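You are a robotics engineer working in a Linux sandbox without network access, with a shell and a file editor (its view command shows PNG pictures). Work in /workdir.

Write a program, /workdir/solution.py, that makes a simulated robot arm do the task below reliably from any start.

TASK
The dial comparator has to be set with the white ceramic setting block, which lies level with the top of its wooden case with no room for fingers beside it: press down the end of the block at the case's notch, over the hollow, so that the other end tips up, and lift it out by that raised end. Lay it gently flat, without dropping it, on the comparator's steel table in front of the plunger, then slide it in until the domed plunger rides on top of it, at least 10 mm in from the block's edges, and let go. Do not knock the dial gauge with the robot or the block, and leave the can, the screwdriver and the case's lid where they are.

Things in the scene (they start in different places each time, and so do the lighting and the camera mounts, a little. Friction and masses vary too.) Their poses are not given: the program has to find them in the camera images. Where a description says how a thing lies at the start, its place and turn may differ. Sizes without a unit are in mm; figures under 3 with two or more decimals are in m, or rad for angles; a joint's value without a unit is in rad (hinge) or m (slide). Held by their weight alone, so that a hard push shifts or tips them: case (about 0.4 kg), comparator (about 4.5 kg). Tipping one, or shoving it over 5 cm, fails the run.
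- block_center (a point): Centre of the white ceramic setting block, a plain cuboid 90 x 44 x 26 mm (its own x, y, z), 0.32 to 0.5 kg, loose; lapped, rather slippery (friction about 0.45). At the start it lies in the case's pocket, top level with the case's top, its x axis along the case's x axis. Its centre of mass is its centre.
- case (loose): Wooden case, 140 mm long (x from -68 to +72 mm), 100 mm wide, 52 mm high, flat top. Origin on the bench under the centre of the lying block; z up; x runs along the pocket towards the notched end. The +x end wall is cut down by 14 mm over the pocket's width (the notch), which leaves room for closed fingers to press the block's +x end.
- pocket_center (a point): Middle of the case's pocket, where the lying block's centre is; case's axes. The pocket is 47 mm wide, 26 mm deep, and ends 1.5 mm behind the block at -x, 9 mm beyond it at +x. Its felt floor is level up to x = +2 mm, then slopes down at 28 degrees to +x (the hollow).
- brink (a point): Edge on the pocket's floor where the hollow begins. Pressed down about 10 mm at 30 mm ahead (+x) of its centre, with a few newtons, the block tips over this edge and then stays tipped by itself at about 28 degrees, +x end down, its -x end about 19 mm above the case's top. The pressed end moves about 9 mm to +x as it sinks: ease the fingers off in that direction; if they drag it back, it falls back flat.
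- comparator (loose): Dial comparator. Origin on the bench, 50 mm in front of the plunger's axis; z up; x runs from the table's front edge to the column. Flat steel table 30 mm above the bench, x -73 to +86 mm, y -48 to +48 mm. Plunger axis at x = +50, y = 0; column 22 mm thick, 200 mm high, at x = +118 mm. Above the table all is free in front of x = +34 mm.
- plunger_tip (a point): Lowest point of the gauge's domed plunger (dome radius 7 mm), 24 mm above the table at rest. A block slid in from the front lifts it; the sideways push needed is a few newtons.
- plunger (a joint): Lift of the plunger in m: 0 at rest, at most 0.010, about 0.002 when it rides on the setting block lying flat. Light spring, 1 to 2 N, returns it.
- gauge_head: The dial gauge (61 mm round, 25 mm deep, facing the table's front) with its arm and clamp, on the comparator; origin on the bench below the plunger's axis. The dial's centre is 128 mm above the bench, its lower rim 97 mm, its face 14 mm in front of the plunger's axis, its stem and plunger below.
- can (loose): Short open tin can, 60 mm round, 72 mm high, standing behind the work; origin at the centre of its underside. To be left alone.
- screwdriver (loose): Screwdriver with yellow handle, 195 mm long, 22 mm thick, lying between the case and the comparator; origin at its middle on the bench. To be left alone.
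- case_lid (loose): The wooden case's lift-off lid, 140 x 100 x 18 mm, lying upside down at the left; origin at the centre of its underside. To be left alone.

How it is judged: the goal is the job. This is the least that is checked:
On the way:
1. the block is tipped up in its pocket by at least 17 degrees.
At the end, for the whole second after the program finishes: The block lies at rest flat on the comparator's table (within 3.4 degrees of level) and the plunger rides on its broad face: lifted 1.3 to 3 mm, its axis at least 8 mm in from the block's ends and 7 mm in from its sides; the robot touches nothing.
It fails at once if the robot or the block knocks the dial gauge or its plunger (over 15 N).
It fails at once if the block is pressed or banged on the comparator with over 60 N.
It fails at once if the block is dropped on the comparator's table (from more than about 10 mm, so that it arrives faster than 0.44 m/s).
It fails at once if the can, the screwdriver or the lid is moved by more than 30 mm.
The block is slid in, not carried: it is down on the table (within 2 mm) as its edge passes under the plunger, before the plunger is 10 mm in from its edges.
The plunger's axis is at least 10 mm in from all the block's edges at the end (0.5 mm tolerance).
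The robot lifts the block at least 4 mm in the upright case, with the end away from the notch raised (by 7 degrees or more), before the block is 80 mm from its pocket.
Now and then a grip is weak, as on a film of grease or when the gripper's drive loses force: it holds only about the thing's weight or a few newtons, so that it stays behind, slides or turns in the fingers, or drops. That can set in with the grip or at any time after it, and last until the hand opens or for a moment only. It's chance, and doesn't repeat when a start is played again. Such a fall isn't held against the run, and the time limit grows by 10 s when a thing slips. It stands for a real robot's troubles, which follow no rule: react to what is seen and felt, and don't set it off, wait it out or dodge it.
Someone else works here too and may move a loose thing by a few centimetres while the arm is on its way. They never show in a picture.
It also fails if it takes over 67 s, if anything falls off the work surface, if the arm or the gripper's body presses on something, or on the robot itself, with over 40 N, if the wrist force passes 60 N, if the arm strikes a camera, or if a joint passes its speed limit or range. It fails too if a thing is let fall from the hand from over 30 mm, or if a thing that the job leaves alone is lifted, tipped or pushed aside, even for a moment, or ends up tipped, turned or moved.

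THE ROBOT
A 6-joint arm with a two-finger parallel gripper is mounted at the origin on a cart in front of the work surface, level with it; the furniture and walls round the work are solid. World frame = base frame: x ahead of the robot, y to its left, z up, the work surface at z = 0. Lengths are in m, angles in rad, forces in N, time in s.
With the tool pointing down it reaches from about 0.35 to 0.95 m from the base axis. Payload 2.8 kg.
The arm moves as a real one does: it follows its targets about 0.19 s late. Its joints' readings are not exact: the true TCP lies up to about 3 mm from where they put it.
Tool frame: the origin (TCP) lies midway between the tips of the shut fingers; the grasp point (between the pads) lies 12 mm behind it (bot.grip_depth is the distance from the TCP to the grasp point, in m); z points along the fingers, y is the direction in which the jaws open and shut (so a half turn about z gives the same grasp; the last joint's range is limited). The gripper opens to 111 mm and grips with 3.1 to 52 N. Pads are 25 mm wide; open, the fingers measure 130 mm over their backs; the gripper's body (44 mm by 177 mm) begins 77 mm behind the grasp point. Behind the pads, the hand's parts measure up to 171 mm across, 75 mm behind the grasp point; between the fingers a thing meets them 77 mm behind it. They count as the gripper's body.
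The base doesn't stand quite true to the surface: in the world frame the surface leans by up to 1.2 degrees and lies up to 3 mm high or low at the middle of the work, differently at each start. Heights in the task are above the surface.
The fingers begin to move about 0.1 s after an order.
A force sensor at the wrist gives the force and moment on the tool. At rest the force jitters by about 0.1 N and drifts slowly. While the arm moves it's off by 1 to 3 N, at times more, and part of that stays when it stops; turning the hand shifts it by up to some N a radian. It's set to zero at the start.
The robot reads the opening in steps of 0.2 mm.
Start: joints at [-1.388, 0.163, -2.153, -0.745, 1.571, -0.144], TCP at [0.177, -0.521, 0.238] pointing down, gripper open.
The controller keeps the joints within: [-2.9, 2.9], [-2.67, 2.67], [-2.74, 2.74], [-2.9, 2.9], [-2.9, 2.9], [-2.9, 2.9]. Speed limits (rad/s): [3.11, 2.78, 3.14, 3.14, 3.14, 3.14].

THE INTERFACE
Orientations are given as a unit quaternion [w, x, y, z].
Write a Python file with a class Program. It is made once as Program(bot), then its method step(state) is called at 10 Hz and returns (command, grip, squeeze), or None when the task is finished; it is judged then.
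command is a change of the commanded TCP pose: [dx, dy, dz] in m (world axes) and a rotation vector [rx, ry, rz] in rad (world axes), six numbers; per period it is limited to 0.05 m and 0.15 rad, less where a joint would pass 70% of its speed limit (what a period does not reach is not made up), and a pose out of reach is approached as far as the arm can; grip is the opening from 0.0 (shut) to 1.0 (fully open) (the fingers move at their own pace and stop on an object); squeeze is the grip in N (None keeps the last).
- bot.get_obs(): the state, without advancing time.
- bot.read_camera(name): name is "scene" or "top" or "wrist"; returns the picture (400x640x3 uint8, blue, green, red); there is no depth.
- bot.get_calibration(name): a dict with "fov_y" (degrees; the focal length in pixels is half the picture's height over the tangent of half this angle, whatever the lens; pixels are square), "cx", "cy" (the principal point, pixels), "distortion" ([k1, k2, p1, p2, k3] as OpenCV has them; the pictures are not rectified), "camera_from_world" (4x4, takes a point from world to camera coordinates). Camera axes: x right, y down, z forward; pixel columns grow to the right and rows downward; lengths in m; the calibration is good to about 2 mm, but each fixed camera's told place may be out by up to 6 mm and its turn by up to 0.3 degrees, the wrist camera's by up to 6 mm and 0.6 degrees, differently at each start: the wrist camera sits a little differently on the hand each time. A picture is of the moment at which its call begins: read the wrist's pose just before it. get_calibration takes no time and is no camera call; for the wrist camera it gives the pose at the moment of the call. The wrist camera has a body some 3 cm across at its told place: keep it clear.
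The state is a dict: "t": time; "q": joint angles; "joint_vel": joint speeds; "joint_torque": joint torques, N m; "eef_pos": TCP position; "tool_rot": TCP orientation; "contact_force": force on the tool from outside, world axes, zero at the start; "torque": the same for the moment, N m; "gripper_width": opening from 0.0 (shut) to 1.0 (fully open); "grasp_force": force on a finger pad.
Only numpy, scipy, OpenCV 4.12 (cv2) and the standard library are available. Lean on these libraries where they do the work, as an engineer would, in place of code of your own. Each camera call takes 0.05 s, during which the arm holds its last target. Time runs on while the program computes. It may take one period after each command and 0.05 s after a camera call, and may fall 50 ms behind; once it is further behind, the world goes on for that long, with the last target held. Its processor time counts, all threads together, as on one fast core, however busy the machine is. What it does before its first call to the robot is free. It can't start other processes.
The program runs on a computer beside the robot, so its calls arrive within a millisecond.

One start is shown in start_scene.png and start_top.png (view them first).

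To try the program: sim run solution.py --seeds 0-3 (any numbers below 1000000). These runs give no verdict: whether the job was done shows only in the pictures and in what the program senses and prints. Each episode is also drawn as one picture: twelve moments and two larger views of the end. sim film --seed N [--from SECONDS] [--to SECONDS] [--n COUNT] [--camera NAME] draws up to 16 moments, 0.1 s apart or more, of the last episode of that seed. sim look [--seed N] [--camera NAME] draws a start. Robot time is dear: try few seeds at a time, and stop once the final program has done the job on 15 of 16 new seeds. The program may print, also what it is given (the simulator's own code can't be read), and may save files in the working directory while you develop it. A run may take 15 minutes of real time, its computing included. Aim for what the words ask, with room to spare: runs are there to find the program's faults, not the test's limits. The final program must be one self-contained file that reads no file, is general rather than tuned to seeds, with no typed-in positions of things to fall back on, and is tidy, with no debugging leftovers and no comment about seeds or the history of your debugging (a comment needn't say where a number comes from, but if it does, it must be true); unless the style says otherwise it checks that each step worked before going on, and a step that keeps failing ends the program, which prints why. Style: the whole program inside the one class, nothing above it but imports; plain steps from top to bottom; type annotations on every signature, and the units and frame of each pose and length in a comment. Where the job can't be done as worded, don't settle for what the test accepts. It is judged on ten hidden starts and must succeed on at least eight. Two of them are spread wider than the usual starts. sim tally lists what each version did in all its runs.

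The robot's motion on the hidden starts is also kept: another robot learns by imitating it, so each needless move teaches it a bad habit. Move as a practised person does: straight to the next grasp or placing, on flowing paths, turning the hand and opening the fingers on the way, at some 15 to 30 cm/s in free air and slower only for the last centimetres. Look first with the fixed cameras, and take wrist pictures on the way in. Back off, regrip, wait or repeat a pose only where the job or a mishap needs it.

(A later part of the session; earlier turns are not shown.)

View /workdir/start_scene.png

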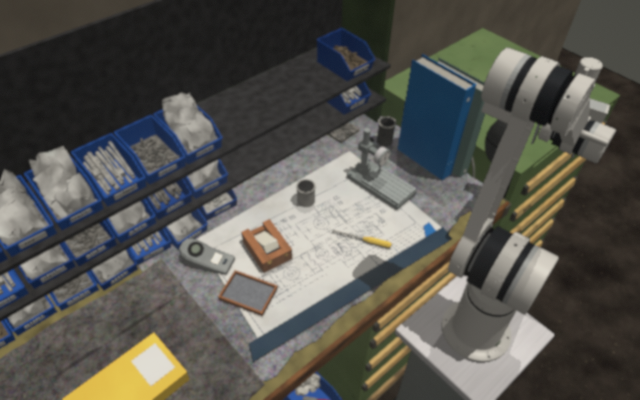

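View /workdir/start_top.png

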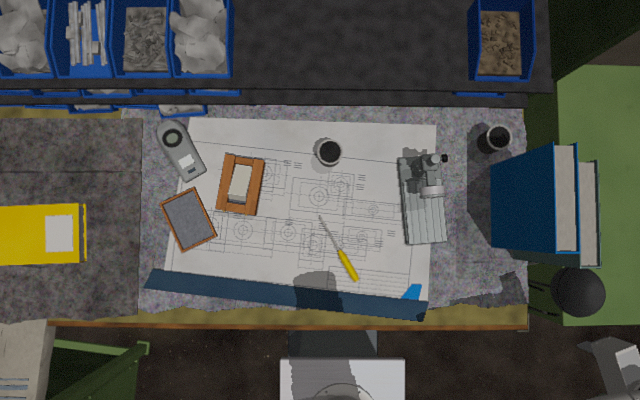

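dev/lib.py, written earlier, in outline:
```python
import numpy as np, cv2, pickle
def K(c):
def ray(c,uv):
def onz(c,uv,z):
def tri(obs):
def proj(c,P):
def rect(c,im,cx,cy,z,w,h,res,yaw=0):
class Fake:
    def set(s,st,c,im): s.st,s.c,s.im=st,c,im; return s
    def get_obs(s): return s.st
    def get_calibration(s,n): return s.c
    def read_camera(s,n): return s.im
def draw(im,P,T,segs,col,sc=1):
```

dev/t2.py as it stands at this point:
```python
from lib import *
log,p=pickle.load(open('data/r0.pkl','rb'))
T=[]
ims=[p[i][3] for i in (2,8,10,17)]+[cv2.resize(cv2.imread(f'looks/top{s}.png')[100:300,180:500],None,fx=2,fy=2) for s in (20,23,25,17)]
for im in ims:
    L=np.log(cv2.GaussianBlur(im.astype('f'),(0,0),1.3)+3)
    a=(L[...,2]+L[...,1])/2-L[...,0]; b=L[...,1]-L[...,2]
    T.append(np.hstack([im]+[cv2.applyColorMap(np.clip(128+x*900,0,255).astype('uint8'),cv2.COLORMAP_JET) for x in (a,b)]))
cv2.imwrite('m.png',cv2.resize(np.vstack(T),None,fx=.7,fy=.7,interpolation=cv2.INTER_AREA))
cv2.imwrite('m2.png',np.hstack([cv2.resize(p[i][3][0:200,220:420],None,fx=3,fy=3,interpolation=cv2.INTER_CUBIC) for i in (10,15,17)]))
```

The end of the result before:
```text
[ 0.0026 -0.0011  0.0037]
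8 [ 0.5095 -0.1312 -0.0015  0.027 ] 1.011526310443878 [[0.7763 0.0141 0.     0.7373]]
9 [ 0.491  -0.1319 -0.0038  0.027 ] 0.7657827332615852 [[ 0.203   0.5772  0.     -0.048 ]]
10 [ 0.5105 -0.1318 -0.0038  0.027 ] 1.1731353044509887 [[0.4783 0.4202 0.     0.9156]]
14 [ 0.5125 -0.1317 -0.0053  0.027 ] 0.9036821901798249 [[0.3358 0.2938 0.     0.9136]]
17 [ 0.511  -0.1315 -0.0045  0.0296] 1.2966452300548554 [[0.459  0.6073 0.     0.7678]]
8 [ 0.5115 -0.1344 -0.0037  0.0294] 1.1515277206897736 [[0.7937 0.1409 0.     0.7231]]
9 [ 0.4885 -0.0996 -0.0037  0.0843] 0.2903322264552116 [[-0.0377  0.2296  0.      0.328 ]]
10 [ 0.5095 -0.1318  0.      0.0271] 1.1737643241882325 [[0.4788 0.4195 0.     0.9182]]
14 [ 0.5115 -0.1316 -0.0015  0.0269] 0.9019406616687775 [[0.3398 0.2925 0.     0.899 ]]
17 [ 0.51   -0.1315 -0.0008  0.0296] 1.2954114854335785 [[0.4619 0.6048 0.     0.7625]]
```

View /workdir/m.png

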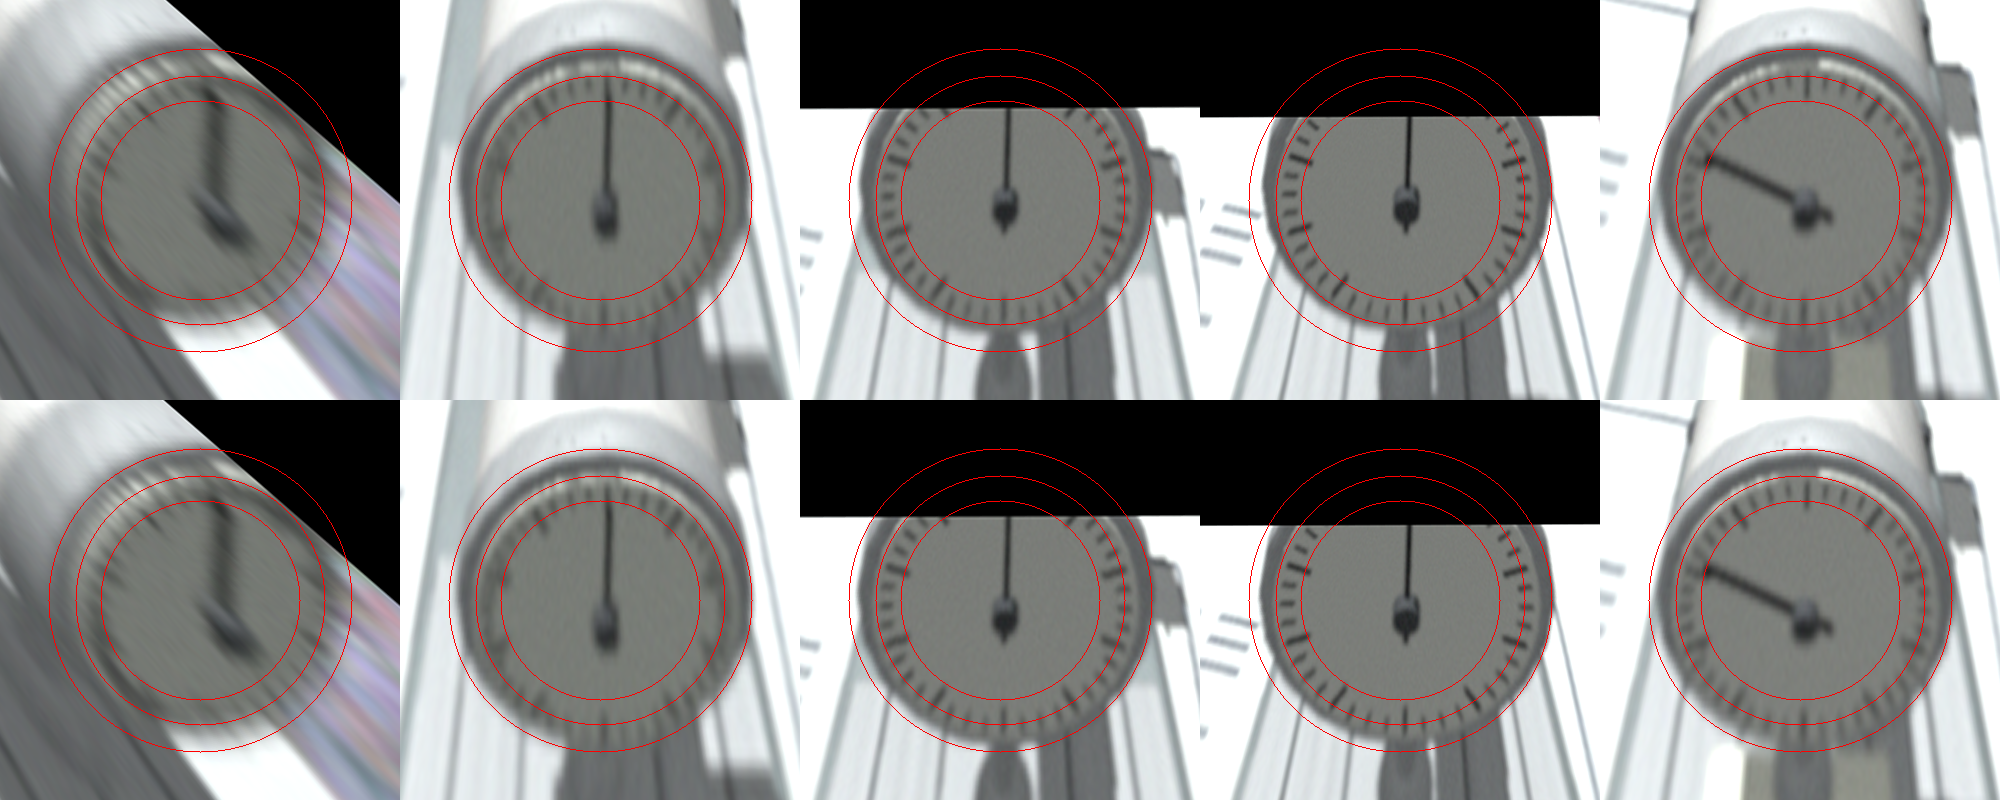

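```bash
cd /workdir; cat > solution.py <<'E'
import itertools
from collections.abc import Callable, Iterator, Sequence
from typing import Any

import cv2
import numpy as np
from scipy.interpolate import CubicHermiteSpline, PchipInterpolator
from scipy.spatial.transform import Rotation


class Program:
    """Takes the setting block out of its case and slides it under the comparator's plunger.

    Lengths are in m, angles in rad and forces in N unless a comment says mm. A pose is
    [x, y, z, yaw, pitch, roll] in the world frame unless a comment names another frame; a positive
    pitch lowers the +x end. The hand frame lies at the TCP with z up the fingers and x towards the
    wrist camera, so a hand with a negative pitch leans back. The block's nose is its free (+x) end.
    """

    Order = tuple[np.ndarray, float, float]  # pose change, opening (0 to 1), squeeze
    View = tuple[np.ndarray, np.ndarray]  # undistorted picture, 3x4 matrix from world points to pixels

    class Mishap(Exception):
        """A step did not work; the message says how."""

    PERIOD = 0.1  # s
    ATTEMPTS = 6
    LAST_ATTEMPT = 54.0  # s; no attempt begins later

    FULL_OPENING = 0.111  # between the pads
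    GRASP_OPENING = 0.070
    FIRM, SLIDING, LOOSE = 52.0, 20.0, 10.0  # squeezes: to carry, to push, to let the block swivel
    PINCH = np.array([0.0, 0.0, 0.008])  # hand frame: the point about which the held block swivels
    LEAN = np.radians(15)  # of the hand, back from the gauge, where the arm's reach allows it
    CLEAR_OF_START = np.array([0.32, -0.27, 0.24, -0.6, 0, 0])  # hand pose in free air at the bench's front

    BLOCK_HALF = np.array([0.045, 0.022, 0.013])  # block frame
    NOSE = np.array([0.045, 0.0, -0.013])  # block frame: lower edge of the free end
    CASE_TOP = 0.052  # case frame, z
    IN_POCKET = {"level": np.array([0, 0, 0.039, 0, 0, 0]),  # block poses in the case frame
                 "tipped": np.array([0.007, 0, 0.038, 0, np.radians(28), 0])}
    RAISED_END = np.array([-0.021, 0, 0.055, 0, 0, 0])  # hand pose in the case frame, tips just off the wood
    TABLE_TOP = 0.030  # comparator frame, z
    GROOVE_PITCH = 0.018  # between the five dark lines along the table
    PLUNGER = np.array([0.050, 0.0, 0.056])  # comparator frame: tip of the plunger on the block
    UNDER_PLUNGER = np.array([0.027, 0, 0.043, 0, 0, 0])  # block pose in the comparator frame, 22 mm in

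    def __init__(self, bot: Any) -> None:
        self.bot = bot
        self.state: dict[str, Any] = {}
        self.orders = self._job()
        self.target = np.zeros(6)  # planned hand pose
        self.sent = np.zeros(6)  # commanded hand pose: the planned one, kept within reach
        self.velocity = np.zeros(6)  # of the planned pose, per s
        self.opening, self.squeeze = self.FULL_OPENING, self.FIRM
        self.mount_error = np.zeros(3)  # tool frame: true minus told place of the wrist camera
        self.tint: np.ndarray | None = None  # of the block in the wrist camera
        self.case = np.zeros(6)  # pose
        self.comparator = np.zeros(6)  # pose
        self.block = np.zeros(6)  # pose when last seen
        self.lie = "level"  # "level" or "tipped" in the pocket, flat on the "table", or "astray"
        self.held: np.ndarray | None = None  # block pose in the hand frame while it is gripped

    def step(self, state: dict[str, Any]) -> Order | None:
        self.state = state
        return next(self.orders, None)

    # ---------------------------------------------------------------- the job

    def _job(self) -> Iterator[Order]:
        self.target = self.sent = self._hand()
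        try:
            self._survey()
        except self.Mishap as mishap:
            print(f"Stopped: {mishap}.")
            return
        yield from self._drive(self.CLEAR_OF_START, 0.30, self._above_block(), 0.30)

        for attempt in range(self.ATTEMPTS):
            try:
                if attempt > 0:
                    yield from self._look_for_block()
                yield from self._approach()
                if self.lie == "level":
                    yield from self._tip_up()
                yield from self._grasp()
                if self.lie != "table":
                    yield from self._carry()
                    yield from self._lay_down()
                yield from self._slide_in()
                yield from self._let_go()
                self._check_result()
                return
            except self.Mishap as mishap:
                print(f"At {self.state['t']:.1f} s: {mishap}.")
            if self.state["t"] > self.LAST_ATTEMPT:
                break
        print("Stopped: the block is not set, and the attempts or the time have run out.")

    def _survey(self) -> None:
        """Finds the case and the comparator from above and checks how the wrist camera is mounted."""
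        view = self._view("top")
        self.case, case_quality = self._find_case(view, None)
        self.comparator, comparator_quality = self._find_comparator(view, None)
        if case_quality < 0.2 or comparator_quality < 0.4:
            raise self.Mishap("the top camera does not show both the case and the comparator")
        self._calibrate_wrist()

    def _approach(self) -> Iterator[Order]:
        """Comes in above the block and looks at it."""
        self.opening, self.squeeze = self.GRASP_OPENING, self.FIRM
        if self.lie in self.IN_POCKET:
            yield from self._drive(self._above_block(), 0.30, self._grasp_pose(0.04), 0.15)
            self._look_at_block()

    def _tip_up(self) -> Iterator[Order]:
        """Presses the level block's end at the notch with shut fingers, easing off towards the notch."""
        def fingers_at(x: float, height: float) -> np.ndarray:
            """Hand pose that puts the tips' rear edge at x (case frame), that high over the case's top."""
            edge = self._compose(self.case, [x, 0, self.CASE_TOP + height, 0, pitch, 0])
            return self._compose(edge, [0.011, 0, 0, 0, 0, 0])

        pitch = self._leaning(self._compose(self.case, [0.035, 0, 0.08, 0, 0, 0]))
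        self.opening = 0.0
        yield from self._drive(fingers_at(0.025, 0.035), 0.13, fingers_at(0.026, 0.006), 0.06)
        self._look_at_block()
        if self.lie == "level":
            yield from self._drive(fingers_at(0.026, 0.006), 0.06, fingers_at(0.031, -0.012), 0.03)
            yield from self._drive(fingers_at(0.031, -0.012), 0.03, stop=self._pushed_back(15.0))
            yield from self._drive(fingers_at(0.036, 0.018), 0.06, self._grasp_pose(0.04), 0.10)
        self.opening = self.GRASP_OPENING
        yield from self._drive(self._grasp_pose(0.04), 0.10)
        self._look_at_block()
        if self.lie != "tipped":
            raise self.Mishap("the block did not stay tipped up")

    def _grasp(self) -> Iterator[Order]:
        """Lowers the open fingers round the block's near end and shuts them on its sides."""
        for _ in range(3):
            hover = self._grasp_pose(0.04)
            if np.linalg.norm((hover - self.target)[:3]) > 0.006:
                yield from self._drive(hover, 0.15, self._grasp_pose(0.0), 0.06)
                self._look_at_block()
            if np.linalg.norm((self._grasp_pose(0.04) - hover)[:2]) < 0.008:
                break
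        if self.lie == "level":
            raise self.Mishap("the block lies level again")

        touched = self._pushed_back(6.0)
        yield from self._drive(self._grasp_pose(0.0), 0.06, stop=touched)
        yield from self._wait(0.2, stop=touched)
        if touched():
            if self._hand()[2] > self._grasp_pose(0.007)[2]:
                raise self.Mishap("the fingers met something on the way down")
            yield self._order(np.r_[self.target[:2], self._hand()[2] + 0.003, self.target[3:]])
        self._look_at_block()
        if np.linalg.norm((self._grasp_pose(0.0) - self.target)[:2]) > 0.007:
            raise self.Mishap("the block is not between the fingers")

        self.opening = 0.0
        self.squeeze = self.SLIDING if self.lie == "table" else self.FIRM
        yield from self._wait(0.3)
        yield from self._wait(0.7, stop=lambda: self.state["grasp_force"] > 0.6 * self.squeeze)
        if abs(self._width() - 2 * self.BLOCK_HALF[1]) > 0.005:
            raise self.Mishap(f"the fingers shut to {1000 * self._width():.0f} mm, not on the block's sides")
        self.held = self._relative(self._hand(), self.block) * [1, 0, 1, 0, 1, 0]

    def _carry(self) -> Iterator[Order]:
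        """Lifts the block clear and brings it round the front of the gauge to just above the table."""
        lift = 0.062 if self.lie == "tipped" else 0.045
        lifted = self._compose(self.target * [1, 1, 1, 1, 0, 0], [-0.002, 0, lift, 0, self.target[4], 0])
        yield from self._drive(lifted, 0.13, self._beside_table(lifted), 0.25)
        self._look_at_load()
        yield from self._drive(self._beside_table(lifted), 0.25, self._laying_pose(0.03), 0.18)
        self._look_at_load()
        self._look_at_comparator()
        for _ in range(3):
            hover = self._laying_pose(0.03)
            yield from self._drive(hover, 0.18, self._laying_pose(0.006), 0.06)
            self._look_at_load()
            seen = self._look_at_comparator()
            if seen and np.linalg.norm((self._laying_pose(0.03) - hover)[:3]) < 0.012:
                return
        if not seen:
            raise self.Mishap("the wrist camera does not show the comparator")

    def _lay_down(self) -> Iterator[Order]:
        """Touches the table with the block's nose, then eases the grip and lets the block swivel flat."""
        weight = self._force()[2]
        nose_down = self._pushed_back(3.5)
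        yield from self._drive(self._laying_pose(0.006), 0.06, self._laying_pose(-0.012), 0.025, stop=nose_down)
        self._look_at_load()
        self._look_at_comparator()
        if not nose_down():
            yield from self._drive(self._laying_pose(-0.012), 0.025, self._laying_pose(-0.02), 0.025, stop=nose_down)
            yield from self._wait(0.3, stop=nose_down)
        if not nose_down():
            raise self.Mishap("the block did not meet the table")

        self.squeeze = self.LOOSE
        slant = self.held[4] + self.target[4]
        height_error = self._hand()[2] - self._laying_pose(0.0)[2]
        flat = self._laying_pose(height_error, 0.0)
        for pitch in np.arange(slant - 0.25, 0.2, -0.2):
            yield from self._drive(self._laying_pose(height_error, pitch), 0.05, flat, 0.05)
        pressed = lambda: self._force()[2] - weight > 10.0
        deep = flat - [0, 0, 0.006, 0, 0, 0]
        if self.target[2] > flat[2] + 0.003:
            yield from self._drive(flat + [0, 0, 0.001, 0, 0, 0], 0.03, deep, 0.012, stop=pressed)
        yield from self._drive(deep, 0.012, stop=pressed)
        self._look_at_load()
        if abs(self.held[4] + self.target[4]) > 0.12:
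            raise self.Mishap("the block does not lie flat on the table")

    def _slide_in(self) -> Iterator[Order]:
        """Pushes the block along the table until the plunger is well on it, keeping a light load on the table."""
        self.squeeze = self.SLIDING
        start = self.target.copy()
        goal = self._hand_for(self._compose(self.comparator, self.UNDER_PLUNGER), start[4])
        travel = (goal - start) * [1, 1, 0, 1, 0, 0]
        steps = max(6, round(max(np.linalg.norm(travel[:2]) / 0.035, abs(travel[3]) / 0.4) / self.PERIOD))
        shares = CubicHermiteSpline([0, 1], [0, 1], [0.5, 0])(np.linspace(0, 1, steps + 1))
        sidestep = travel - np.r_[self._ahead() * (travel[:3] @ self._ahead()), 0, 0, 0]
        height = start[2]
        for share in np.r_[shares[1:], 1, 1]:
            load = self._force()[2]
            height += np.clip(0.0001 * (load - np.clip(load, 2.0, 8.0)), -0.0004, 0.0004)
            pose = start + share * (travel - sidestep) + min(1.0, 2 * share) * sidestep
            yield self._order(np.r_[pose[:2], height, pose[3:]])
            if -self._force() @ self._ahead() > 8.0 + 0.6 * max(load + 5.0, 0.0):
                raise self.Mishap("the block is stuck on the table")

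    def _let_go(self) -> Iterator[Order]:
        """Opens the fingers and draws the hand up and back."""
        self.block = self._compose(self._hand(), self.held)
        self.held, self.opening = None, self.GRASP_OPENING
        yield from self._wait(0.2)
        yield from self._drive(self.target + np.r_[-0.04 * self._ahead() + [0, 0, 0.06], 0, 0, 0], 0.14)
        yield from self._wait(0.1)

    def _check_result(self) -> None:
        """Looks whether the plunger stands well inside the block's top face and the needle has moved."""
        view = self._view("wrist")
        self._look_at_comparator(view)
        on_table = np.r_[self.block[:2], self.comparator[2] + self.UNDER_PLUNGER[2], self.block[3], 0, 0]
        starts = [on_table - np.r_[back * self._ahead(), 0, 0, 0] for back in np.arange(-0.01, 0.07, 0.002)]
        self.block, _ = self._fit_block(view, np.array(starts), (1, 1, 0, 1, 0, 0))
        plunger = self._relative(self.block, self._compose(self.comparator, [*self.PLUNGER, 0, 0, 0]))
        margin = min(self.BLOCK_HALF[:2] - abs(plunger[:2]))
        lift = self._read_dial(view)
        if margin < 0.013:
            raise self.Mishap(f"the plunger is only {1000 * margin:.0f} mm in from the block's edge")
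        if lift is not None and not 0.001 < lift < 0.0032:
            raise self.Mishap(f"the dial shows {1000 * lift:.1f} mm")
        reading = "is not legible" if lift is None else f"shows {1000 * lift:.1f} mm"
        print(f"Done: the plunger is {1000 * margin:.0f} mm in from the block's edges; the dial {reading}.")

    def _look_for_block(self) -> Iterator[Order]:
        """After a mishap: frees the hand, rises over where the block was last and finds how it lies now."""
        self.held, self.opening = None, self.GRASP_OPENING
        self.target, self.velocity = self._hand(), np.zeros(6)
        yield from self._wait(0.3)
        spot = self._relative(self.comparator, np.r_[self.block[:2], 0.14, self.target[3], 0, 0])
        if abs(spot[1]) < 0.12:
            spot[0] = min(spot[0], -0.02)
        lookout = self._compose(self._compose(self.comparator, spot), [-0.03, 0, 0, 0, 0, 0])
        lookout[4] = self._leaning(lookout) / 2
        if self.target[2] < 0.09:
            yield from self._drive(np.r_[self.target[:2], 0.10, self.target[3:]], 0.12, lookout, 0.2)
        yield from self._drive(lookout, 0.2)
        yield from self._wait(0.2)

        view = self._view("wrist")
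        self._look_at_comparator(view)
        if self._look_in_case(view):
            return
        self.block, quality = self._fit_block(view, self._resting_poses(), (1, 1, 1, 1, 1, 1))
        if quality < 0.3:
            raise self.Mishap("the block is nowhere to be seen")
        self._take_stock()

    # ---------------------------------------------------------------- where the hand goes

    def _above_block(self) -> np.ndarray:
        """Hand pose from which the whole case is in view: high on arrival, no higher than the hand is later."""
        height = np.clip(self.target[2] - self.case[2], 0.12, 0.19)
        return self._compose(self.case, [-0.035, 0, height, 0, 0, 0])

    def _grasp_pose(self, height: float) -> np.ndarray:
        """Hand pose for the grip on the block, raised by `height`."""
        if self.lie in self.IN_POCKET:
            pose = self._compose(self.case, self.RAISED_END)
        else:
            upright = self.block[4] > 0.8
            pose = self._compose(self.block, [-0.026, 0, 0.0 if upright else -0.002, 0, 0, 0]) * [1, 1, 1, 1, 0, 0]
            pose[4] = 0.0 if self.block[4] > 0.2 else self._leaning(pose)
        return pose + [0, 0, height, 0, 0, 0]

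    def _laying_pose(self, height: float, slant: float | None = None) -> np.ndarray:
        """Hand pose that holds the block's nose `height` over its place on the table, in front of the plunger.

        `slant` is the block's pitch after swivelling in the fingers; by default it has not swivelled.
        """
        pitch = max(self._leaning(self._compose(self.comparator, [-0.055, 0, 0.08, 0, 0, 0])), 0.1 - self.held[4])
        slant = self.held[4] + pitch if slant is None else slant
        x = 0.028 - 0.03 * np.sin(slant) - 0.5 * max(height, 0.0)  # comparator frame
        nose = self._compose(self.comparator, [x, 0, self.TABLE_TOP + height, 0, slant, 0])
        return self._hand_for(self._compose(nose, [*-self.NOSE, 0, 0, 0]), pitch)

    def _beside_table(self, start: np.ndarray) -> np.ndarray:
        """Hand pose on the way from `start` from which the block can come in sideways in front of the gauge."""
        first, last = self._relative(self.comparator, start), self._relative(self.comparator, self._laying_pose(0.03))
        share = max(0.5, 1 - 0.12 / max(abs(first[1]), 1e-3))
        via = first + share * (last - first)
        via[0] = min(via[0], last[0] + 0.01)
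        via[2] = max(first[2] + 0.005, last[2] + 0.02)
        return self._compose(self.comparator, via)

    def _hand_for(self, block: np.ndarray, pitch: float) -> np.ndarray:
        """Hand pose of the given pitch that pinches the block at pose `block` where it is pinched now."""
        pinch = self._compose(block, self._relative(self.held, [*self.PINCH, 0, 0, 0]))
        return self._compose(np.r_[pinch[:3], block[3], pitch, 0], [*-self.PINCH, 0, 0, 0])

    def _leaning(self, pose: np.ndarray) -> float:
        """The pitch, down to -LEAN, to which the hand can lean back at this pose without cramping the arm."""
        for pitch in np.linspace(-self.LEAN, 0.0, 16):
            if self._elbow_room(np.r_[pose[:4], pitch, 0]) > 0.008:
                break
        return float(pitch)

    def _elbow_room(self, pose: np.ndarray) -> float:
        """How much nearer the first wrist joint may come to the shoulder before the elbow is at its limit."""
        shoulder_height, side_offset, wrist_link, hand_length, folded = 0.297, 0.079, 0.219, 0.232, 0.170
        up = self._frames(pose)[:3, 2]
        wrist = pose[:3] + hand_length * up
        radius = np.hypot(*wrist[:2])
        heading = np.arctan2(wrist[1], wrist[0]) - np.arcsin(side_offset / radius)
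        lean = np.arctan2(-up[:2] @ [np.cos(heading), np.sin(heading)], up[2])
        reach = np.sqrt(radius ** 2 - side_offset ** 2) - wrist_link * np.cos(lean)
        rise = wrist[2] - wrist_link * np.sin(lean) - shoulder_height
        return float(np.hypot(reach, max(rise, 0.0)) - folded)

    def _ahead(self) -> np.ndarray:
        """World direction of the comparator's x axis."""
        return self._frames(self.comparator)[:3, 0]

    # ---------------------------------------------------------------- moving and feeling

    def _drive(self, goal: np.ndarray, speed: float, then: np.ndarray | None = None, then_speed: float = 0.1,
               stop: Callable[[], bool] = bool) -> Iterator[Order]:
        """Moves the hand smoothly to `goal` at a mean `speed` (m/s), or until `stop` holds.

        With `then`, the pose that comes next, it passes through the goal without halting.
        """
        def duration(start: np.ndarray, end: np.ndarray, pace: float) -> float:
            """Seconds for a leg, in whole periods; the hand turns at 0.8 rad/s on average at most."""
            seconds = max(np.linalg.norm((end - start)[:3]) / pace, np.linalg.norm((end - start)[3:]) / 0.8)
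            return max(2, round(seconds / self.PERIOD)) * self.PERIOD

        from_rest = np.linalg.norm(self.velocity[:3]) < 0.2 * speed
        seconds = duration(self.target, goal, speed / 1.25 if from_rest else speed)
        passing = np.zeros(6)
        if then is not None:
            times = np.cumsum([0, seconds, duration(goal, then, then_speed)])
            passing = PchipInterpolator(times, [self.target, goal, then])(seconds, 1)
        path = CubicHermiteSpline([0, seconds], [self.target, goal], [self.velocity, passing])
        for time in np.arange(self.PERIOD, seconds + 0.01, self.PERIOD):
            if stop():
                return
            yield self._order(path(time))
            self.velocity = path(time, 1)

    def _wait(self, seconds: float, stop: Callable[[], bool] = bool) -> Iterator[Order]:
        for _ in range(round(seconds / self.PERIOD)):
            if stop():
                return
            yield self._order(self.target)

    def _order(self, pose: np.ndarray) -> Order:
        """The command for the next hand pose, which is pushed outwards if it is too near the base."""
        if self.held is not None:
            if self._width() < 0.036:
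                raise self.Mishap("the block has slipped out of the fingers")
            self.block = self._compose(self._hand(), self.held)
        reachable = np.array(pose)
        while self._elbow_room(reachable) < 0:
            reachable[:2] *= 1.001
        before, after = (Rotation.from_euler("ZYX", p[3:]) for p in (self.sent, reachable))
        change = np.r_[(reachable - self.sent)[:3], (after * before.inv()).as_rotvec()]
        self.target, self.sent, self.velocity = np.array(pose), reachable, np.zeros(6)
        return change, self.opening / self.FULL_OPENING, self.squeeze

    def _hand(self) -> np.ndarray:
        """The measured hand pose."""
        state = self.bot.get_obs()
        turn = Rotation.from_quat(state["tool_rot"], scalar_first=True) * Rotation.from_rotvec([np.pi, 0, 0])
        return np.r_[state["eef_pos"], turn.as_euler("ZYX")]

    def _width(self) -> float:
        return self.state["gripper_width"] * self.FULL_OPENING

    def _force(self) -> np.ndarray:
        """Force on the hand, world axes."""
        return np.asarray(self.state["contact_force"])

    def _pushed_back(self, newtons: float) -> Callable[[], bool]:
        """A test of whether the upward force on the hand has grown by that much since now."""
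        before = self._force()[2]
        return lambda: self._force()[2] - before > newtons

    # ---------------------------------------------------------------- looking

    def _look_at_block(self) -> None:
        """Updates the pose of the lying block from a wrist picture."""
        view = self._view("wrist")
        if self.lie in self.IN_POCKET:
            if not self._look_in_case(view):
                raise self.Mishap("the wrist camera does not show the block in its case")
        elif self.lie == "table":
            self.block, _ = self._fit_block(view, self.block[None], (1, 1, 0, 1, 0, 0))
        else:
            self.block, _ = self._fit_block(view, self.block[None], (1, 1, 1, 1, 1, 1))

    def _look_in_case(self, view: View) -> bool:
        """Updates the case's pose; if the block is in the pocket, notes how it lies and returns True."""
        case, quality = self._find_case(view, self.case)
        if quality < 0.2:
            return False
        self.case = case
        if self.tint is None:
            patch = np.array(list(itertools.product(np.linspace(0, 0.025, 8), np.linspace(-0.01, 0.01, 8), [0.046])))
            self.tint = np.median(self._sample(self._tints(view[0]), view[1], case[None], patch)[0], axis=0)
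        poses = np.array([self._compose(case, pose) for pose in self.IN_POCKET.values()])
        scores = self._block_score(view, 0.003)(poses)
        if scores.max() < 0.3:
            return False
        self.lie, self.block = list(self.IN_POCKET)[scores.argmax()], poses[scores.argmax()]
        return True

    def _look_at_comparator(self, view: View | None = None) -> bool:
        """Updates the comparator's pose from a wrist picture; False if it does not show clearly."""
        picture, projection = view or self._view("wrist")
        if self.held is not None:
            corners = np.array(list(itertools.product((-1, 1), repeat=3))) * (self.BLOCK_HALF + 0.002)
            pixels = self._project(projection, self._compose(self._hand(), self.held)[None], corners)
            picture = cv2.fillConvexPoly(picture.copy(), cv2.convexHull(np.int32(np.dstack(pixels)[0])), (np.nan,) * 3)
        pose, quality = self._find_comparator((picture, projection), self.comparator)
        if quality > 0.6:
            self.comparator = pose
        return quality > 0.6

    def _look_at_load(self) -> None:
        """Updates the block's pose in the hand, in case it has slid or swivelled."""
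        hand = self._frames(self._hand())
        picture, projection = self._view("wrist")
        pinch = self._relative([*self.PINCH, 0, 0, 0], self.held)
        starts = [self._compose([*(self.PINCH - [0, 0, sag]), 0, turn, 0], pinch)
                  for sag in (0.0, 0.004, 0.008) for turn in np.arange(-1.5, 1.5, 0.05) if -0.1 < turn + self.held[4] < 1.8]
        held, quality = self._fit_block((picture, projection @ hand), np.array(starts), (1, 0, 1, 0, 1, 0))
        if quality > 0.3:
            self.held = held

    def _take_stock(self) -> None:
        """Names the strayed block's axes so that its nose points down or away, and notes how it lies."""
        turns = [self._compose(self.block, [0, 0, 0, yaw, 0, roll]) for yaw in (0, np.pi) for roll in (0, np.pi)]
        frames = self._frames(np.array(turns))
        best = np.argmax(4 * frames[:, 2, 2] - 3 * frames[:, 2, 0] + frames[:, :3, 1] @ self._frames(self.comparator)[:3, 1])
        self.block = turns[best]
        place = self._relative(self.comparator, self.block)
        flat_on_table = abs(place[2] - self.UNDER_PLUNGER[2]) < 0.008 and max(abs(place[4:])) < 0.15
        self.lie = "table" if flat_on_table and abs(place[1]) < 0.04 and abs(place[3]) < 0.6 else "astray"
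        if self.lie == "table":
            self.block = self._compose(self.comparator, [*place[:2], self.UNDER_PLUNGER[2], place[3], 0, 0])

    def _resting_poses(self) -> np.ndarray:
        """Poses in which the block may have come to rest near where it was last."""
        offsets = np.arange(-0.10, 0.101, 0.005)
        spots = np.array([[*(self.block[:2] + offset), 0, 1] for offset in itertools.product(offsets, offsets)])
        for pose, x_range, half_width, top in ((self.case, (-0.068, 0.072), 0.05, self.CASE_TOP),
                                               (self.comparator, (-0.076, 0.146), 0.052, self.TABLE_TOP)):
            x, y = (spots @ np.linalg.inv(self._frames(pose)).T)[:, :2].T
            spots[(x > x_range[0]) & (x < x_range[1]) & (abs(y) < half_width), 2] = top
        spots[:, 2] += (self.case[2] + self.comparator[2]) / 2
        stances = ((self.BLOCK_HALF[2], 0, 0), (self.BLOCK_HALF[1], 0, np.pi / 2), (self.BLOCK_HALF[0], 1.56, 0))
        return np.concatenate([np.c_[spots[:, :2], spots[:, 2] + half, np.tile([yaw, pitch, roll], (len(spots), 1))]
                               for half, pitch, roll in stances for yaw in np.radians(np.arange(-90, 90, 10))])

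    def _view(self, name: str) -> View:
        hand = self._frames(self._hand())
        lens = self.bot.get_calibration(name)
        picture = self.bot.read_camera(name)
        height, width = picture.shape[:2]
        focal = height / 2 / np.tan(np.radians(lens["fov_y"]) / 2)
        matrix = np.array([[focal, 0, lens["cx"]], [0, focal, lens["cy"]], [0, 0, 1]])
        maps = cv2.initUndistortRectifyMap(matrix, np.array(lens["distortion"]), None, matrix, (width, height), cv2.CV_16SC2)
        shift = np.eye(4)
        if name == "wrist":
            shift[:3, 3] = -hand[:3, :3] @ self.mount_error
        return cv2.remap(picture, *maps, cv2.INTER_CUBIC).astype(np.float32), matrix @ (lens["camera_from_world"] @ shift)[:3]

    # ---------------------------------------------------------------- fitting models to pictures

    def _calibrate_wrist(self) -> None:
        """Measures the wrist camera's true place from where the open fingers' green pads appear."""
        hand = self._frames(self._hand())
        picture, projection = self._view("wrist")
        blue, green, red = cv2.split(cv2.GaussianBlur(picture, (0, 0), 1.0))
        greenness = np.clip((green - np.maximum(red, blue)) / (green + 10), -0.02, 0.09)
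        offset = np.zeros(6)
        for gap in (5.0, 2.5, 1.2):  # mm, like the pads' outline in the hand frame below
            edges = []
            for side in (-1, 1):
                face, back = side * 500 * self._width(), side * (500 * self._width() + 3)
                edges += [self._edge((-9, face, 0), (9, face, 0), (0, side * gap, 0), 10),
                          self._edge((-11, face, 3), (-11.5, face, 30), (gap, 0, 0), 10),
                          self._edge((11, back, 3), (11.5, back, 42), (-gap, 0, 0), 10),
                          self._edge((0, back, 45), (9, back, 45), (0, -side * gap, 0), 5)]
            pairs = np.concatenate(edges)
            offset, quality = self._climb(lambda poses: self._contrast(greenness, projection @ hand, poses, pairs).mean(1),
                                          offset, [gap / 2000] * 3 + [0] * 3)
        if quality > 0.03 and np.linalg.norm(offset) < 0.012:
            self.mount_error = -offset[:3]

    def _find_case(self, view: View, guess: np.ndarray | None) -> tuple[np.ndarray, float]:
        """The case's pose and the quality of the fit (0 to 1), near `guess` or anywhere on the bench."""
        def rim(x: np.ndarray, y: np.ndarray) -> np.ndarray:
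            """Weights for wood at (x, y) in the case frame."""
            inside, around = ((abs(x - 0.002) < 0.070 + extra) & (abs(y) < 0.050 + extra) for extra in (0, 0.012))
            return 1.5 * inside - 0.5 * around - 2.0 * ((abs(x - 0.004) < 0.045) & (abs(y) < 0.022))

        picture, projection = view
        blue, green, red = cv2.split(cv2.GaussianBlur(picture, (0, 0), 0.8))
        redness = red - green
        wood = np.clip((redness / (red + green + blue + 10) - 0.05) / 0.05, 0, 1)
        pose = self._sweep(wood, projection, rim, self.CASE_TOP, guess, np.radians(6), 0.004)[0]
        for gap in (4.0, 2.5 if guess is None else 1.2):  # mm, like the outline in the case frame below
            edges = [self._edge((-68, -46, 52), (-68, 46, 52), (gap, 0, 0), 16),
                     self._edge((72, -18, 38), (72, 18, 38), (-gap, 0, 0), 6)]
            for side in (-1, 1):
                edges += [self._edge((-64, 50 * side, 52), (68, 50 * side, 52), (0, -gap * side, 0), 20),
                          self._edge((-64, 50 * side, 0), (68, 50 * side, 0), (0, -gap * side, 0), 8),
                          self._edge((72, 27 * side, 52), (72, 47 * side, 52), (-gap, 0, 0), 6),
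                          self._edge((-42, 23.5 * side, 52), (45, 23.5 * side, 52), (0, gap * side, 0), 10)]
            pairs = np.concatenate(edges)
            pose, quality = self._climb(lambda poses: np.tanh(self._contrast(redness, projection, poses, pairs) / 25).mean(1),
                                        pose, gap * np.array([0.0005, 0.0005, 0 if guess is None else 0.0007, 0.007, 0, 0]))
        return pose, quality

    def _find_comparator(self, view: View, guess: np.ndarray | None) -> tuple[np.ndarray, float]:
        """The comparator's pose and the quality of the fit (0 to about 2), near `guess` or anywhere on the bench."""
        def stripes(x: np.ndarray, y: np.ndarray) -> np.ndarray:
            """Weights for dark lines at (x, y) in the comparator frame."""
            return np.cos(2 * np.pi * y / self.GROOVE_PITCH) * (abs(y) < 2.5 * self.GROOVE_PITCH) * (abs(x + 0.012) < 0.06)

        def score(poses: np.ndarray) -> np.ndarray:
            left, right, outline, knob, hub = np.split(self._contrast(shade, projection, poses, pairs), splits, axis=1)
            return (np.tanh(np.minimum(left, right) / 0.08).mean(1) + outline_weight * np.tanh(outline / 0.2).mean(1)
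                    + 0.4 * np.tanh(knob / 0.8).mean(1) + hub_weight * np.tanh(hub / 0.4).mean(1))

        picture, projection = view
        shade = np.log(picture @ np.full(3, 1 / 3, np.float32) + 10)
        lines = np.nan_to_num(np.tanh((cv2.medianBlur(np.nan_to_num(shade), 5) - shade) / 0.06))
        starts = self._sweep(lines, projection, stripes, self.TABLE_TOP, guess, np.radians(3), 0.003)[:3]
        gap, depth_step, outline_weight, hub_weight = 3.0, 0.0, 1.0, 0.0  # the top camera sees the dial edge-on
        if guess is not None:
            gap, depth_step, outline_weight, hub_weight = 2.0, 0.003, 0.5, 0.7
            starts = [guess, starts[0]]
        shade = cv2.GaussianBlur(shade, (0, 0), 0.6)

        # Pairs of a lighter and a darker point, in mm in the comparator frame.
        rows = 1000 * self.GROOVE_PITCH * np.arange(-2, 3)
        parts = [np.concatenate([self._edge((-70, y + beside, 30), (82, y + beside, 30), (0, beside, 0), 14) for y in rows])
                 for beside in (-gap / 2, gap / 2)]
        parts.append(np.concatenate(
            [self._edge((-73.5, -42, 30), (-73.5, 42, 30), (0.75 * gap, 0, 0), 12), self._edge((86, -44, 30), (86, 44, 30), (-gap, 0, 0), 12)]
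            + [self._edge((-66, 48 * side, 30), (82, 48 * side, 30), (0, -gap * side, 0), 10) for side in (-1, 1)]))
        ring = np.array([[np.cos(turn), np.sin(turn), 0] for turn in np.linspace(0, 2 * np.pi, 12, endpoint=False)])
        parts.append((np.stack([14 * ring, 4 * ring], 1) + (118, -39, 128)) / 1000)  # the clamp's black knob
        parts.append((np.stack([9 * ring, ring], 1)[..., ::-1] + (35, 0, 128)) / 1000)  # the needle's hub
        pairs, splits = np.concatenate(parts), np.cumsum([len(part) for part in parts[:-1]])

        shifts = np.array(list(itertools.product(np.arange(-0.06, 0.061, 0.002), rows / 1000, [0], [1])))
        fits = []
        for start in starts:
            start, _ = self._climb(score, start, (0, 0.001, depth_step, 0.01, 0, 0), 1)
            poses = np.c_[(shifts @ self._frames(start).T)[:, :3], np.tile(start[3:], (len(shifts), 1))]
            fits.append(self._climb(score, poses[score(poses).argmax()], (0.002, 0.001, depth_step, 0.01, 0, 0)))
        return max(fits, key=lambda fit: fit[1])

    def _read_dial(self, view: View) -> float | None:
        """The plunger's lift from the needle, which turns once anticlockwise in 10 mm; None if it is not legible."""
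        turns = np.linspace(0, 2 * np.pi, 100, endpoint=False)
        points = np.array([[0.035, radius * np.sin(turn), 0.128 + radius * np.cos(turn)]
                           for turn in turns for radius in np.linspace(0.007, 0.018, 8)])
        shade = self._sample(np.log(view[0].mean(2) + 10), view[1], self.comparator[None], points).reshape(len(turns), -1)
        darkness = np.median(np.median(shade) - shade, axis=1)
        return float(turns[darkness.argmax()] / (2 * np.pi) * 0.010) if darkness.max() > 0.2 else None

    def _fit_block(self, view: View, starts: np.ndarray, free: Sequence[int]) -> tuple[np.ndarray, float]:
        """The block pose that fits best near one of `starts`, changing only the `free` coordinates, and its quality."""
        rough, fine = self._block_score(view, 0.003), self._block_score(view, 0.0013)
        scores = np.concatenate([rough(batch) for batch in np.array_split(starts, len(starts) // 4000 + 1)])
        steps = np.array([0.002, 0.002, 0.002, 0.04, 0.04, 0.06]) * free
        best = starts[np.argsort(-scores)[:1 + len(starts) // 10000]]
        return max((self._climb(fine, self._climb(rough, start, steps, 1)[0], steps / 2, 2) for start in best), key=lambda fit: fit[1])

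    def _block_score(self, view: View, gap: float) -> Callable[[np.ndarray], np.ndarray]:
        """A score for block poses: the block's tint inside their outline, and a change of tint or shade across it."""
        picture, projection = view
        off_tint = np.minimum(cv2.magnitude(*cv2.split(self._tints(picture) - self.tint)), 0.06)
        features = cv2.merge([off_tint, cv2.GaussianBlur(np.log(picture[..., 1] + 10), (0, 0), 0.7)])
        eye = np.append(-np.linalg.solve(projection[:, :3], projection[:, 3]), 1)
        faces = [(first * a, second * b) for a, b in itertools.combinations(np.eye(3), 2) for first in (-1, 1) for second in (-1, 1)]
        samples = [(a, b, (a + b + share * abs(np.cross(a, b))) * self.BLOCK_HALF) for a, b in faces
                   for share in np.linspace(-0.85, 0.85, 8 if a[0] == b[0] == 0 else 5)]
        first, second, points = (np.array(column) for column in zip(*samples))
        outwards = gap * (first + second) / np.sqrt(2)

        def score(poses: np.ndarray) -> np.ndarray:
            eyes = (np.linalg.inv(self._frames(poses)) @ eye)[:, :3]
            shown = [eyes @ normals.T > (normals * points).sum(1) for normals in (first, second)]
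            outline, crease = shown[0] ^ shown[1], shown[0] & shown[1]
            outer, inner = (self._sample(features, projection, poses, points + side * outwards) for side in (1, -1))
            step = np.nan_to_num(np.tanh(abs(outer[..., 1] - inner[..., 1]) / 0.15))
            match = np.tanh((outer[..., 0] - inner[..., 0]) / 0.02) + 0.5 * step - inner[..., 0] / 0.12
            return ((np.nan_to_num(match) * outline).sum(1) + 0.3 * (step * crease).sum(1)) / outline.sum(1).clip(1)

        return score

    @staticmethod
    def _tints(picture: np.ndarray) -> np.ndarray:
        """Two colour ratios for each pixel that shadows leave nearly unchanged."""
        blue, green, red = cv2.split(cv2.log(cv2.GaussianBlur(picture, (0, 0), 1.0) + 3))
        return cv2.merge([(red + green) / 2 - blue, green - red])

    @staticmethod
    def _sweep(feature: np.ndarray, projection: np.ndarray, weights: Callable[[np.ndarray, np.ndarray], np.ndarray],
               top: float, guess: np.ndarray | None, yaw_step: float, cell: float) -> np.ndarray:
        """Matches a flat pattern that lies `top` above a thing's origin: the best pose for each yaw, best first."""
        middle, reach, turn = np.array([0.56, 0, 0, 0]), np.array([0.22, 0.42]), 1.2  # the whole work area
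        if guess is not None:
            middle, reach, turn = guess, np.array([0.07, 0.07]), 0.32
        margin = round(0.09 / cell)
        half = np.round(reach / cell).astype(int) + margin
        corner = middle[:2] - half * cell
        plane = np.array([[cell, 0, corner[0]], [0, cell, corner[1]], [0, 0, middle[2] + top], [0, 0, 1]])
        plan = cv2.warpPerspective(feature, projection @ plane, tuple(2 * half + 1), flags=cv2.WARP_INVERSE_MAP | cv2.INTER_LINEAR)
        x, y = np.meshgrid(*[np.arange(-margin, margin + 1) * cell] * 2)
        found = []
        for yaw in middle[3] + yaw_step * np.arange(-round(turn / yaw_step), round(turn / yaw_step) + 1):
            pattern = weights(np.cos(yaw) * x + np.sin(yaw) * y, np.cos(yaw) * y - np.sin(yaw) * x).astype(np.float32)
            _, peak, _, place = cv2.minMaxLoc(cv2.matchTemplate(plan, pattern, cv2.TM_CCORR))
            found.append([peak, *(corner + (np.array(place) + margin) * cell), middle[2], yaw, 0, 0])
        return np.array(sorted(found, reverse=True))[:, 1:]

    @staticmethod
    def _climb(score: Callable[[np.ndarray], np.ndarray], start: np.ndarray, steps: Sequence[float],
               rounds: int = 3) -> tuple[np.ndarray, float]:
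        """Pattern search from the pose `start`, halving the steps each round: the best pose and its score."""
        moves = np.array(list(itertools.product(*[(0, -step, step) if step else (0,) for step in steps])))
        best = start
        for size in 0.5 ** np.arange(rounds):
            for _ in range(6):
                scores = score(best + size * moves)
                best = best + size * moves[scores.argmax()]
                if scores.argmax() == 0:
                    break
        return best, float(scores.max())

    @staticmethod
    def _edge(start: Sequence[float], end: Sequence[float], offset: Sequence[float], count: int) -> np.ndarray:
        """Pairs of points (m) at plus and minus `offset` from the line between `start` and `end` (all in mm)."""
        line = np.linspace(start, end, count)
        return np.stack([line + offset, line - offset], axis=1) / 1000

    def _contrast(self, feature: np.ndarray, projection: np.ndarray, poses: np.ndarray, pairs: np.ndarray) -> np.ndarray:
        """For each pose and pair of model points, the feature at the first less that at the second; 0 if unseen."""
        values = self._sample(feature, projection, poses, pairs.reshape(-1, 3))
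        return np.nan_to_num(values[:, ::2] - values[:, 1::2])

    def _sample(self, feature: np.ndarray, projection: np.ndarray, poses: np.ndarray, points: np.ndarray) -> np.ndarray:
        """The feature image at each model point for each pose; NaN outside the picture."""
        return cv2.remap(feature, *self._project(projection, poses, points), cv2.INTER_LINEAR, borderValue=(np.nan,) * 4)

    def _project(self, projection: np.ndarray, poses: np.ndarray, points: np.ndarray) -> tuple[np.ndarray, np.ndarray]:
        """Pixel columns and rows of the points (model frame) for each pose of the model."""
        matrices = (projection @ self._frames(poses)).astype(np.float32).reshape(-1, 4)
        pixels = (matrices @ np.c_[points, np.ones(len(points))].T.astype(np.float32)).reshape(len(poses), 3, -1)
        depth = np.maximum(pixels[:, 2], 1e-3)
        return pixels[:, 0] / depth, pixels[:, 1] / depth

    # ---------------------------------------------------------------- poses

    @staticmethod
    def _frames(poses: Sequence[float] | np.ndarray) -> np.ndarray:
        """The 4x4 matrix of a pose, or of each of several."""
        poses = np.asarray(poses, float)
        frames = np.tile(np.eye(4), poses.shape[:-1] + (1, 1))
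        frames[..., :3, :3] = Rotation.from_euler("ZYX", poses[..., 3:]).as_matrix()
        frames[..., :3, 3] = poses[..., :3]
        return frames

    @staticmethod
    def _pose(frame: np.ndarray) -> np.ndarray:
        """The pose of a 4x4 matrix, with the roll within a quarter turn, so that the pitch may pass the vertical."""
        yaw, pitch, roll = Rotation.from_matrix(frame[:3, :3]).as_euler("ZYX")
        if abs(roll) > np.pi / 2:
            yaw, pitch, roll = (angle - np.copysign(np.pi, angle) for angle in (yaw, -pitch, roll))
        return np.r_[frame[:3, 3], yaw, pitch, roll]

    def _compose(self, base: Sequence[float] | np.ndarray, local: Sequence[float] | np.ndarray) -> np.ndarray:
        """The pose that is `local` in the frame of the pose `base`."""
        return self._pose(self._frames(base) @ self._frames(local))

    def _relative(self, base: Sequence[float] | np.ndarray, pose: Sequence[float] | np.ndarray) -> np.ndarray:
        """`pose` in the frame of the pose `base`."""
        return self._pose(np.linalg.inv(self._frames(base)) @ self._frames(pose))
E
cat > dev/t4.py <<'E'
from lib import *
import sys,time; sys.path.insert(0,'.')
from solution import Program
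cv2.setNumThreads(1)
log,p=pickle.load(open('data/r0.pkl','rb'))
f=Fake();g=Program(f)
def S(i): f.set(*p[i][1:]); g.state=p[i][1]
S(0);v=g._view('top');g.case,q=g._find_case(v,None);g.comparator,r=g._find_comparator(v,None);print(g.case,q,g.comparator,r)
S(1);g._calibrate_wrist();print(g.mount_error)
for i in (2,3,4,5):
    S(i);t=time.process_time();g._look_at_block();t=time.process_time()-t;v=g._view('wrist');print(i,g.lie,g.case,g._block_score(v,.003)(np.array([g._compose(g.case,x) for x in g.IN_POCKET.values()])),t)
g.held=g._relative(g._hand(),g.block)*[1,0,1,0,1,0];print(g.held);T=[]
for i in (6,8,9,10,11,12,14,16,17):
    S(i);t=time.process_time()
    if i<17: g._look_at_load()
    else: g.block=g._compose(g._hand(),g.held);g.block[:2]=b[:2];g.held=None;g._check_result()
    t1=time.process_time();ok=g._look_at_comparator();t2=time.process_time();v=g._view('wrist')
    b=g._compose(g._hand(),g.held) if i<17 else g.block
    print(i,g.held,b[4],g._block_score(v,.0013)(b[None]),ok,g.comparator,g._find_comparator(v,g.comparator)[1],g._read_dial(v),round(t1-t,3),round(t2-t1,3))
    im=v[0].astype('uint8');draw(im,v[1],g._frames(b),BLOCK,(0,255,0));draw(im,v[1],g._frames(g.comparator),COMP,(0,0,255));T.append(im)
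cv2.imwrite('m.png',np.vstack([np.hstack(T[i:i+3]) for i in range(0,9,3)]))
S(17);t=time.process_time();g.block[:2]+=[-.03,.04];print(g._fit_block(g._view('wrist'),g._resting_poses(),(1,)*6),time.process_time()-t)
E
OMP_NUM_THREADS=1 python3 dev/t4.py
```

View /workdir/m.png

```text
[ 0.5815  0.2172  0.     -0.3404  0.      0.    ] 0.7638851404190063 [ 0.5165 -0.13    0.      0.0251  0.      0.    ] 1.1124205589294434
[ 0.0026  0.0011 -0.0037]
2 tipped [ 0.5771  0.2148 -0.0036 -0.3411  0.      0.    ] [0.8917 1.4552] 0.05163830699999994
3 tipped [ 0.5763  0.2144 -0.0023 -0.3369  0.      0.    ] [0.9567 1.4647] 0.04332944500000002
4 tipped [ 0.5761  0.2143 -0.0015 -0.3369  0.      0.    ] [0.9198 1.4361] 0.04245443400000004
5 tipped [ 0.5767  0.2124 -0.0016 -0.325   0.      0.    ] [0.8146 1.4809] 0.04459902800000004
[ 0.027  -0.     -0.0198  0.      0.4965  0.    ]
6 [ 0.0275  0.     -0.0218  0.      0.4965  0.    ] 0.4954321334393601 [1.4276] False [ 0.5165 -0.13    0.      0.0251  0.      0.    ] 0.1557828187942505 None 0.065 0.043
8 [ 0.0275  0.     -0.0218  0.      0.4765  0.    ] 0.345485956444082 [1.3415] True [ 0.509  -0.1316 -0.0023  0.0276  0.      0.    ] 1.3898372650146484 0.0004 0.042 0.032
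9 [ 0.028   0.     -0.0208  0.      0.5065  0.    ] 0.2591654054447874 [1.3461] True [ 0.5105 -0.1321 -0.006   0.0326  0.      0.    ] 0.8763419389724731 0.009800000000000001 0.041 0.031
10 [ 0.0295  0.     -0.0203  0.      0.6265  0.    ] 0.3636479309171228 [1.3299] True [ 0.5095 -0.1321 -0.003   0.0301  0.      0.    ] 1.3705122470855713 0.009800000000000001 0.043 0.029
11 [ 0.033   0.     -0.0136  0.      0.2765  0.    ] 0.006401048782486596 [1.3269] True [ 0.482  -0.1325 -0.0037  0.0276  0.      0.    ] 0.9209222793579102 None 0.043 0.031
12 [ 0.0331  0.     -0.0135  0.      0.2865  0.    ] 0.01931756405671936 [1.3461] True [ 0.482  -0.1327 -0.0037  0.0276  0.      0.    ] 0.9196079969406128 0.005200000000000001 0.039 0.028
14 [ 0.0331  0.     -0.0135  0.      0.2865  0.    ] 0.0248840951352598 [1.4165] True [ 0.5095 -0.1321 -0.0022  0.0276  0.      0.    ] 1.0861461162567139 None 0.039 0.027
16 [ 0.0302  0.     -0.0151  0.      0.4765  0.    ] 0.21474382484377075 [1.2103] True [ 0.5095 -0.1321 -0.0022  0.0226  0.      0.    ] 0.9341980218887329 0.0015000000000000002 0.041 0.032
Traceback (most recent call last):
  File "/workdir/dev/t4.py", line 16, in <module>
    else: g.block=g._compose(g._hand(),g.held);g.block[:2]=b[:2];g.held=None;g._check_result()
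                                                                             ~~~~~~~~~~~~~~~^^
  File "/workdir/solution.py", line 252, in _check_result
    raise self.Mishap(f"the plunger is only {1000 * margin:.0f} mm in from the block's edge")
solution.Program.Mishap: the plunger is only 7 mm in from the block's edge
```

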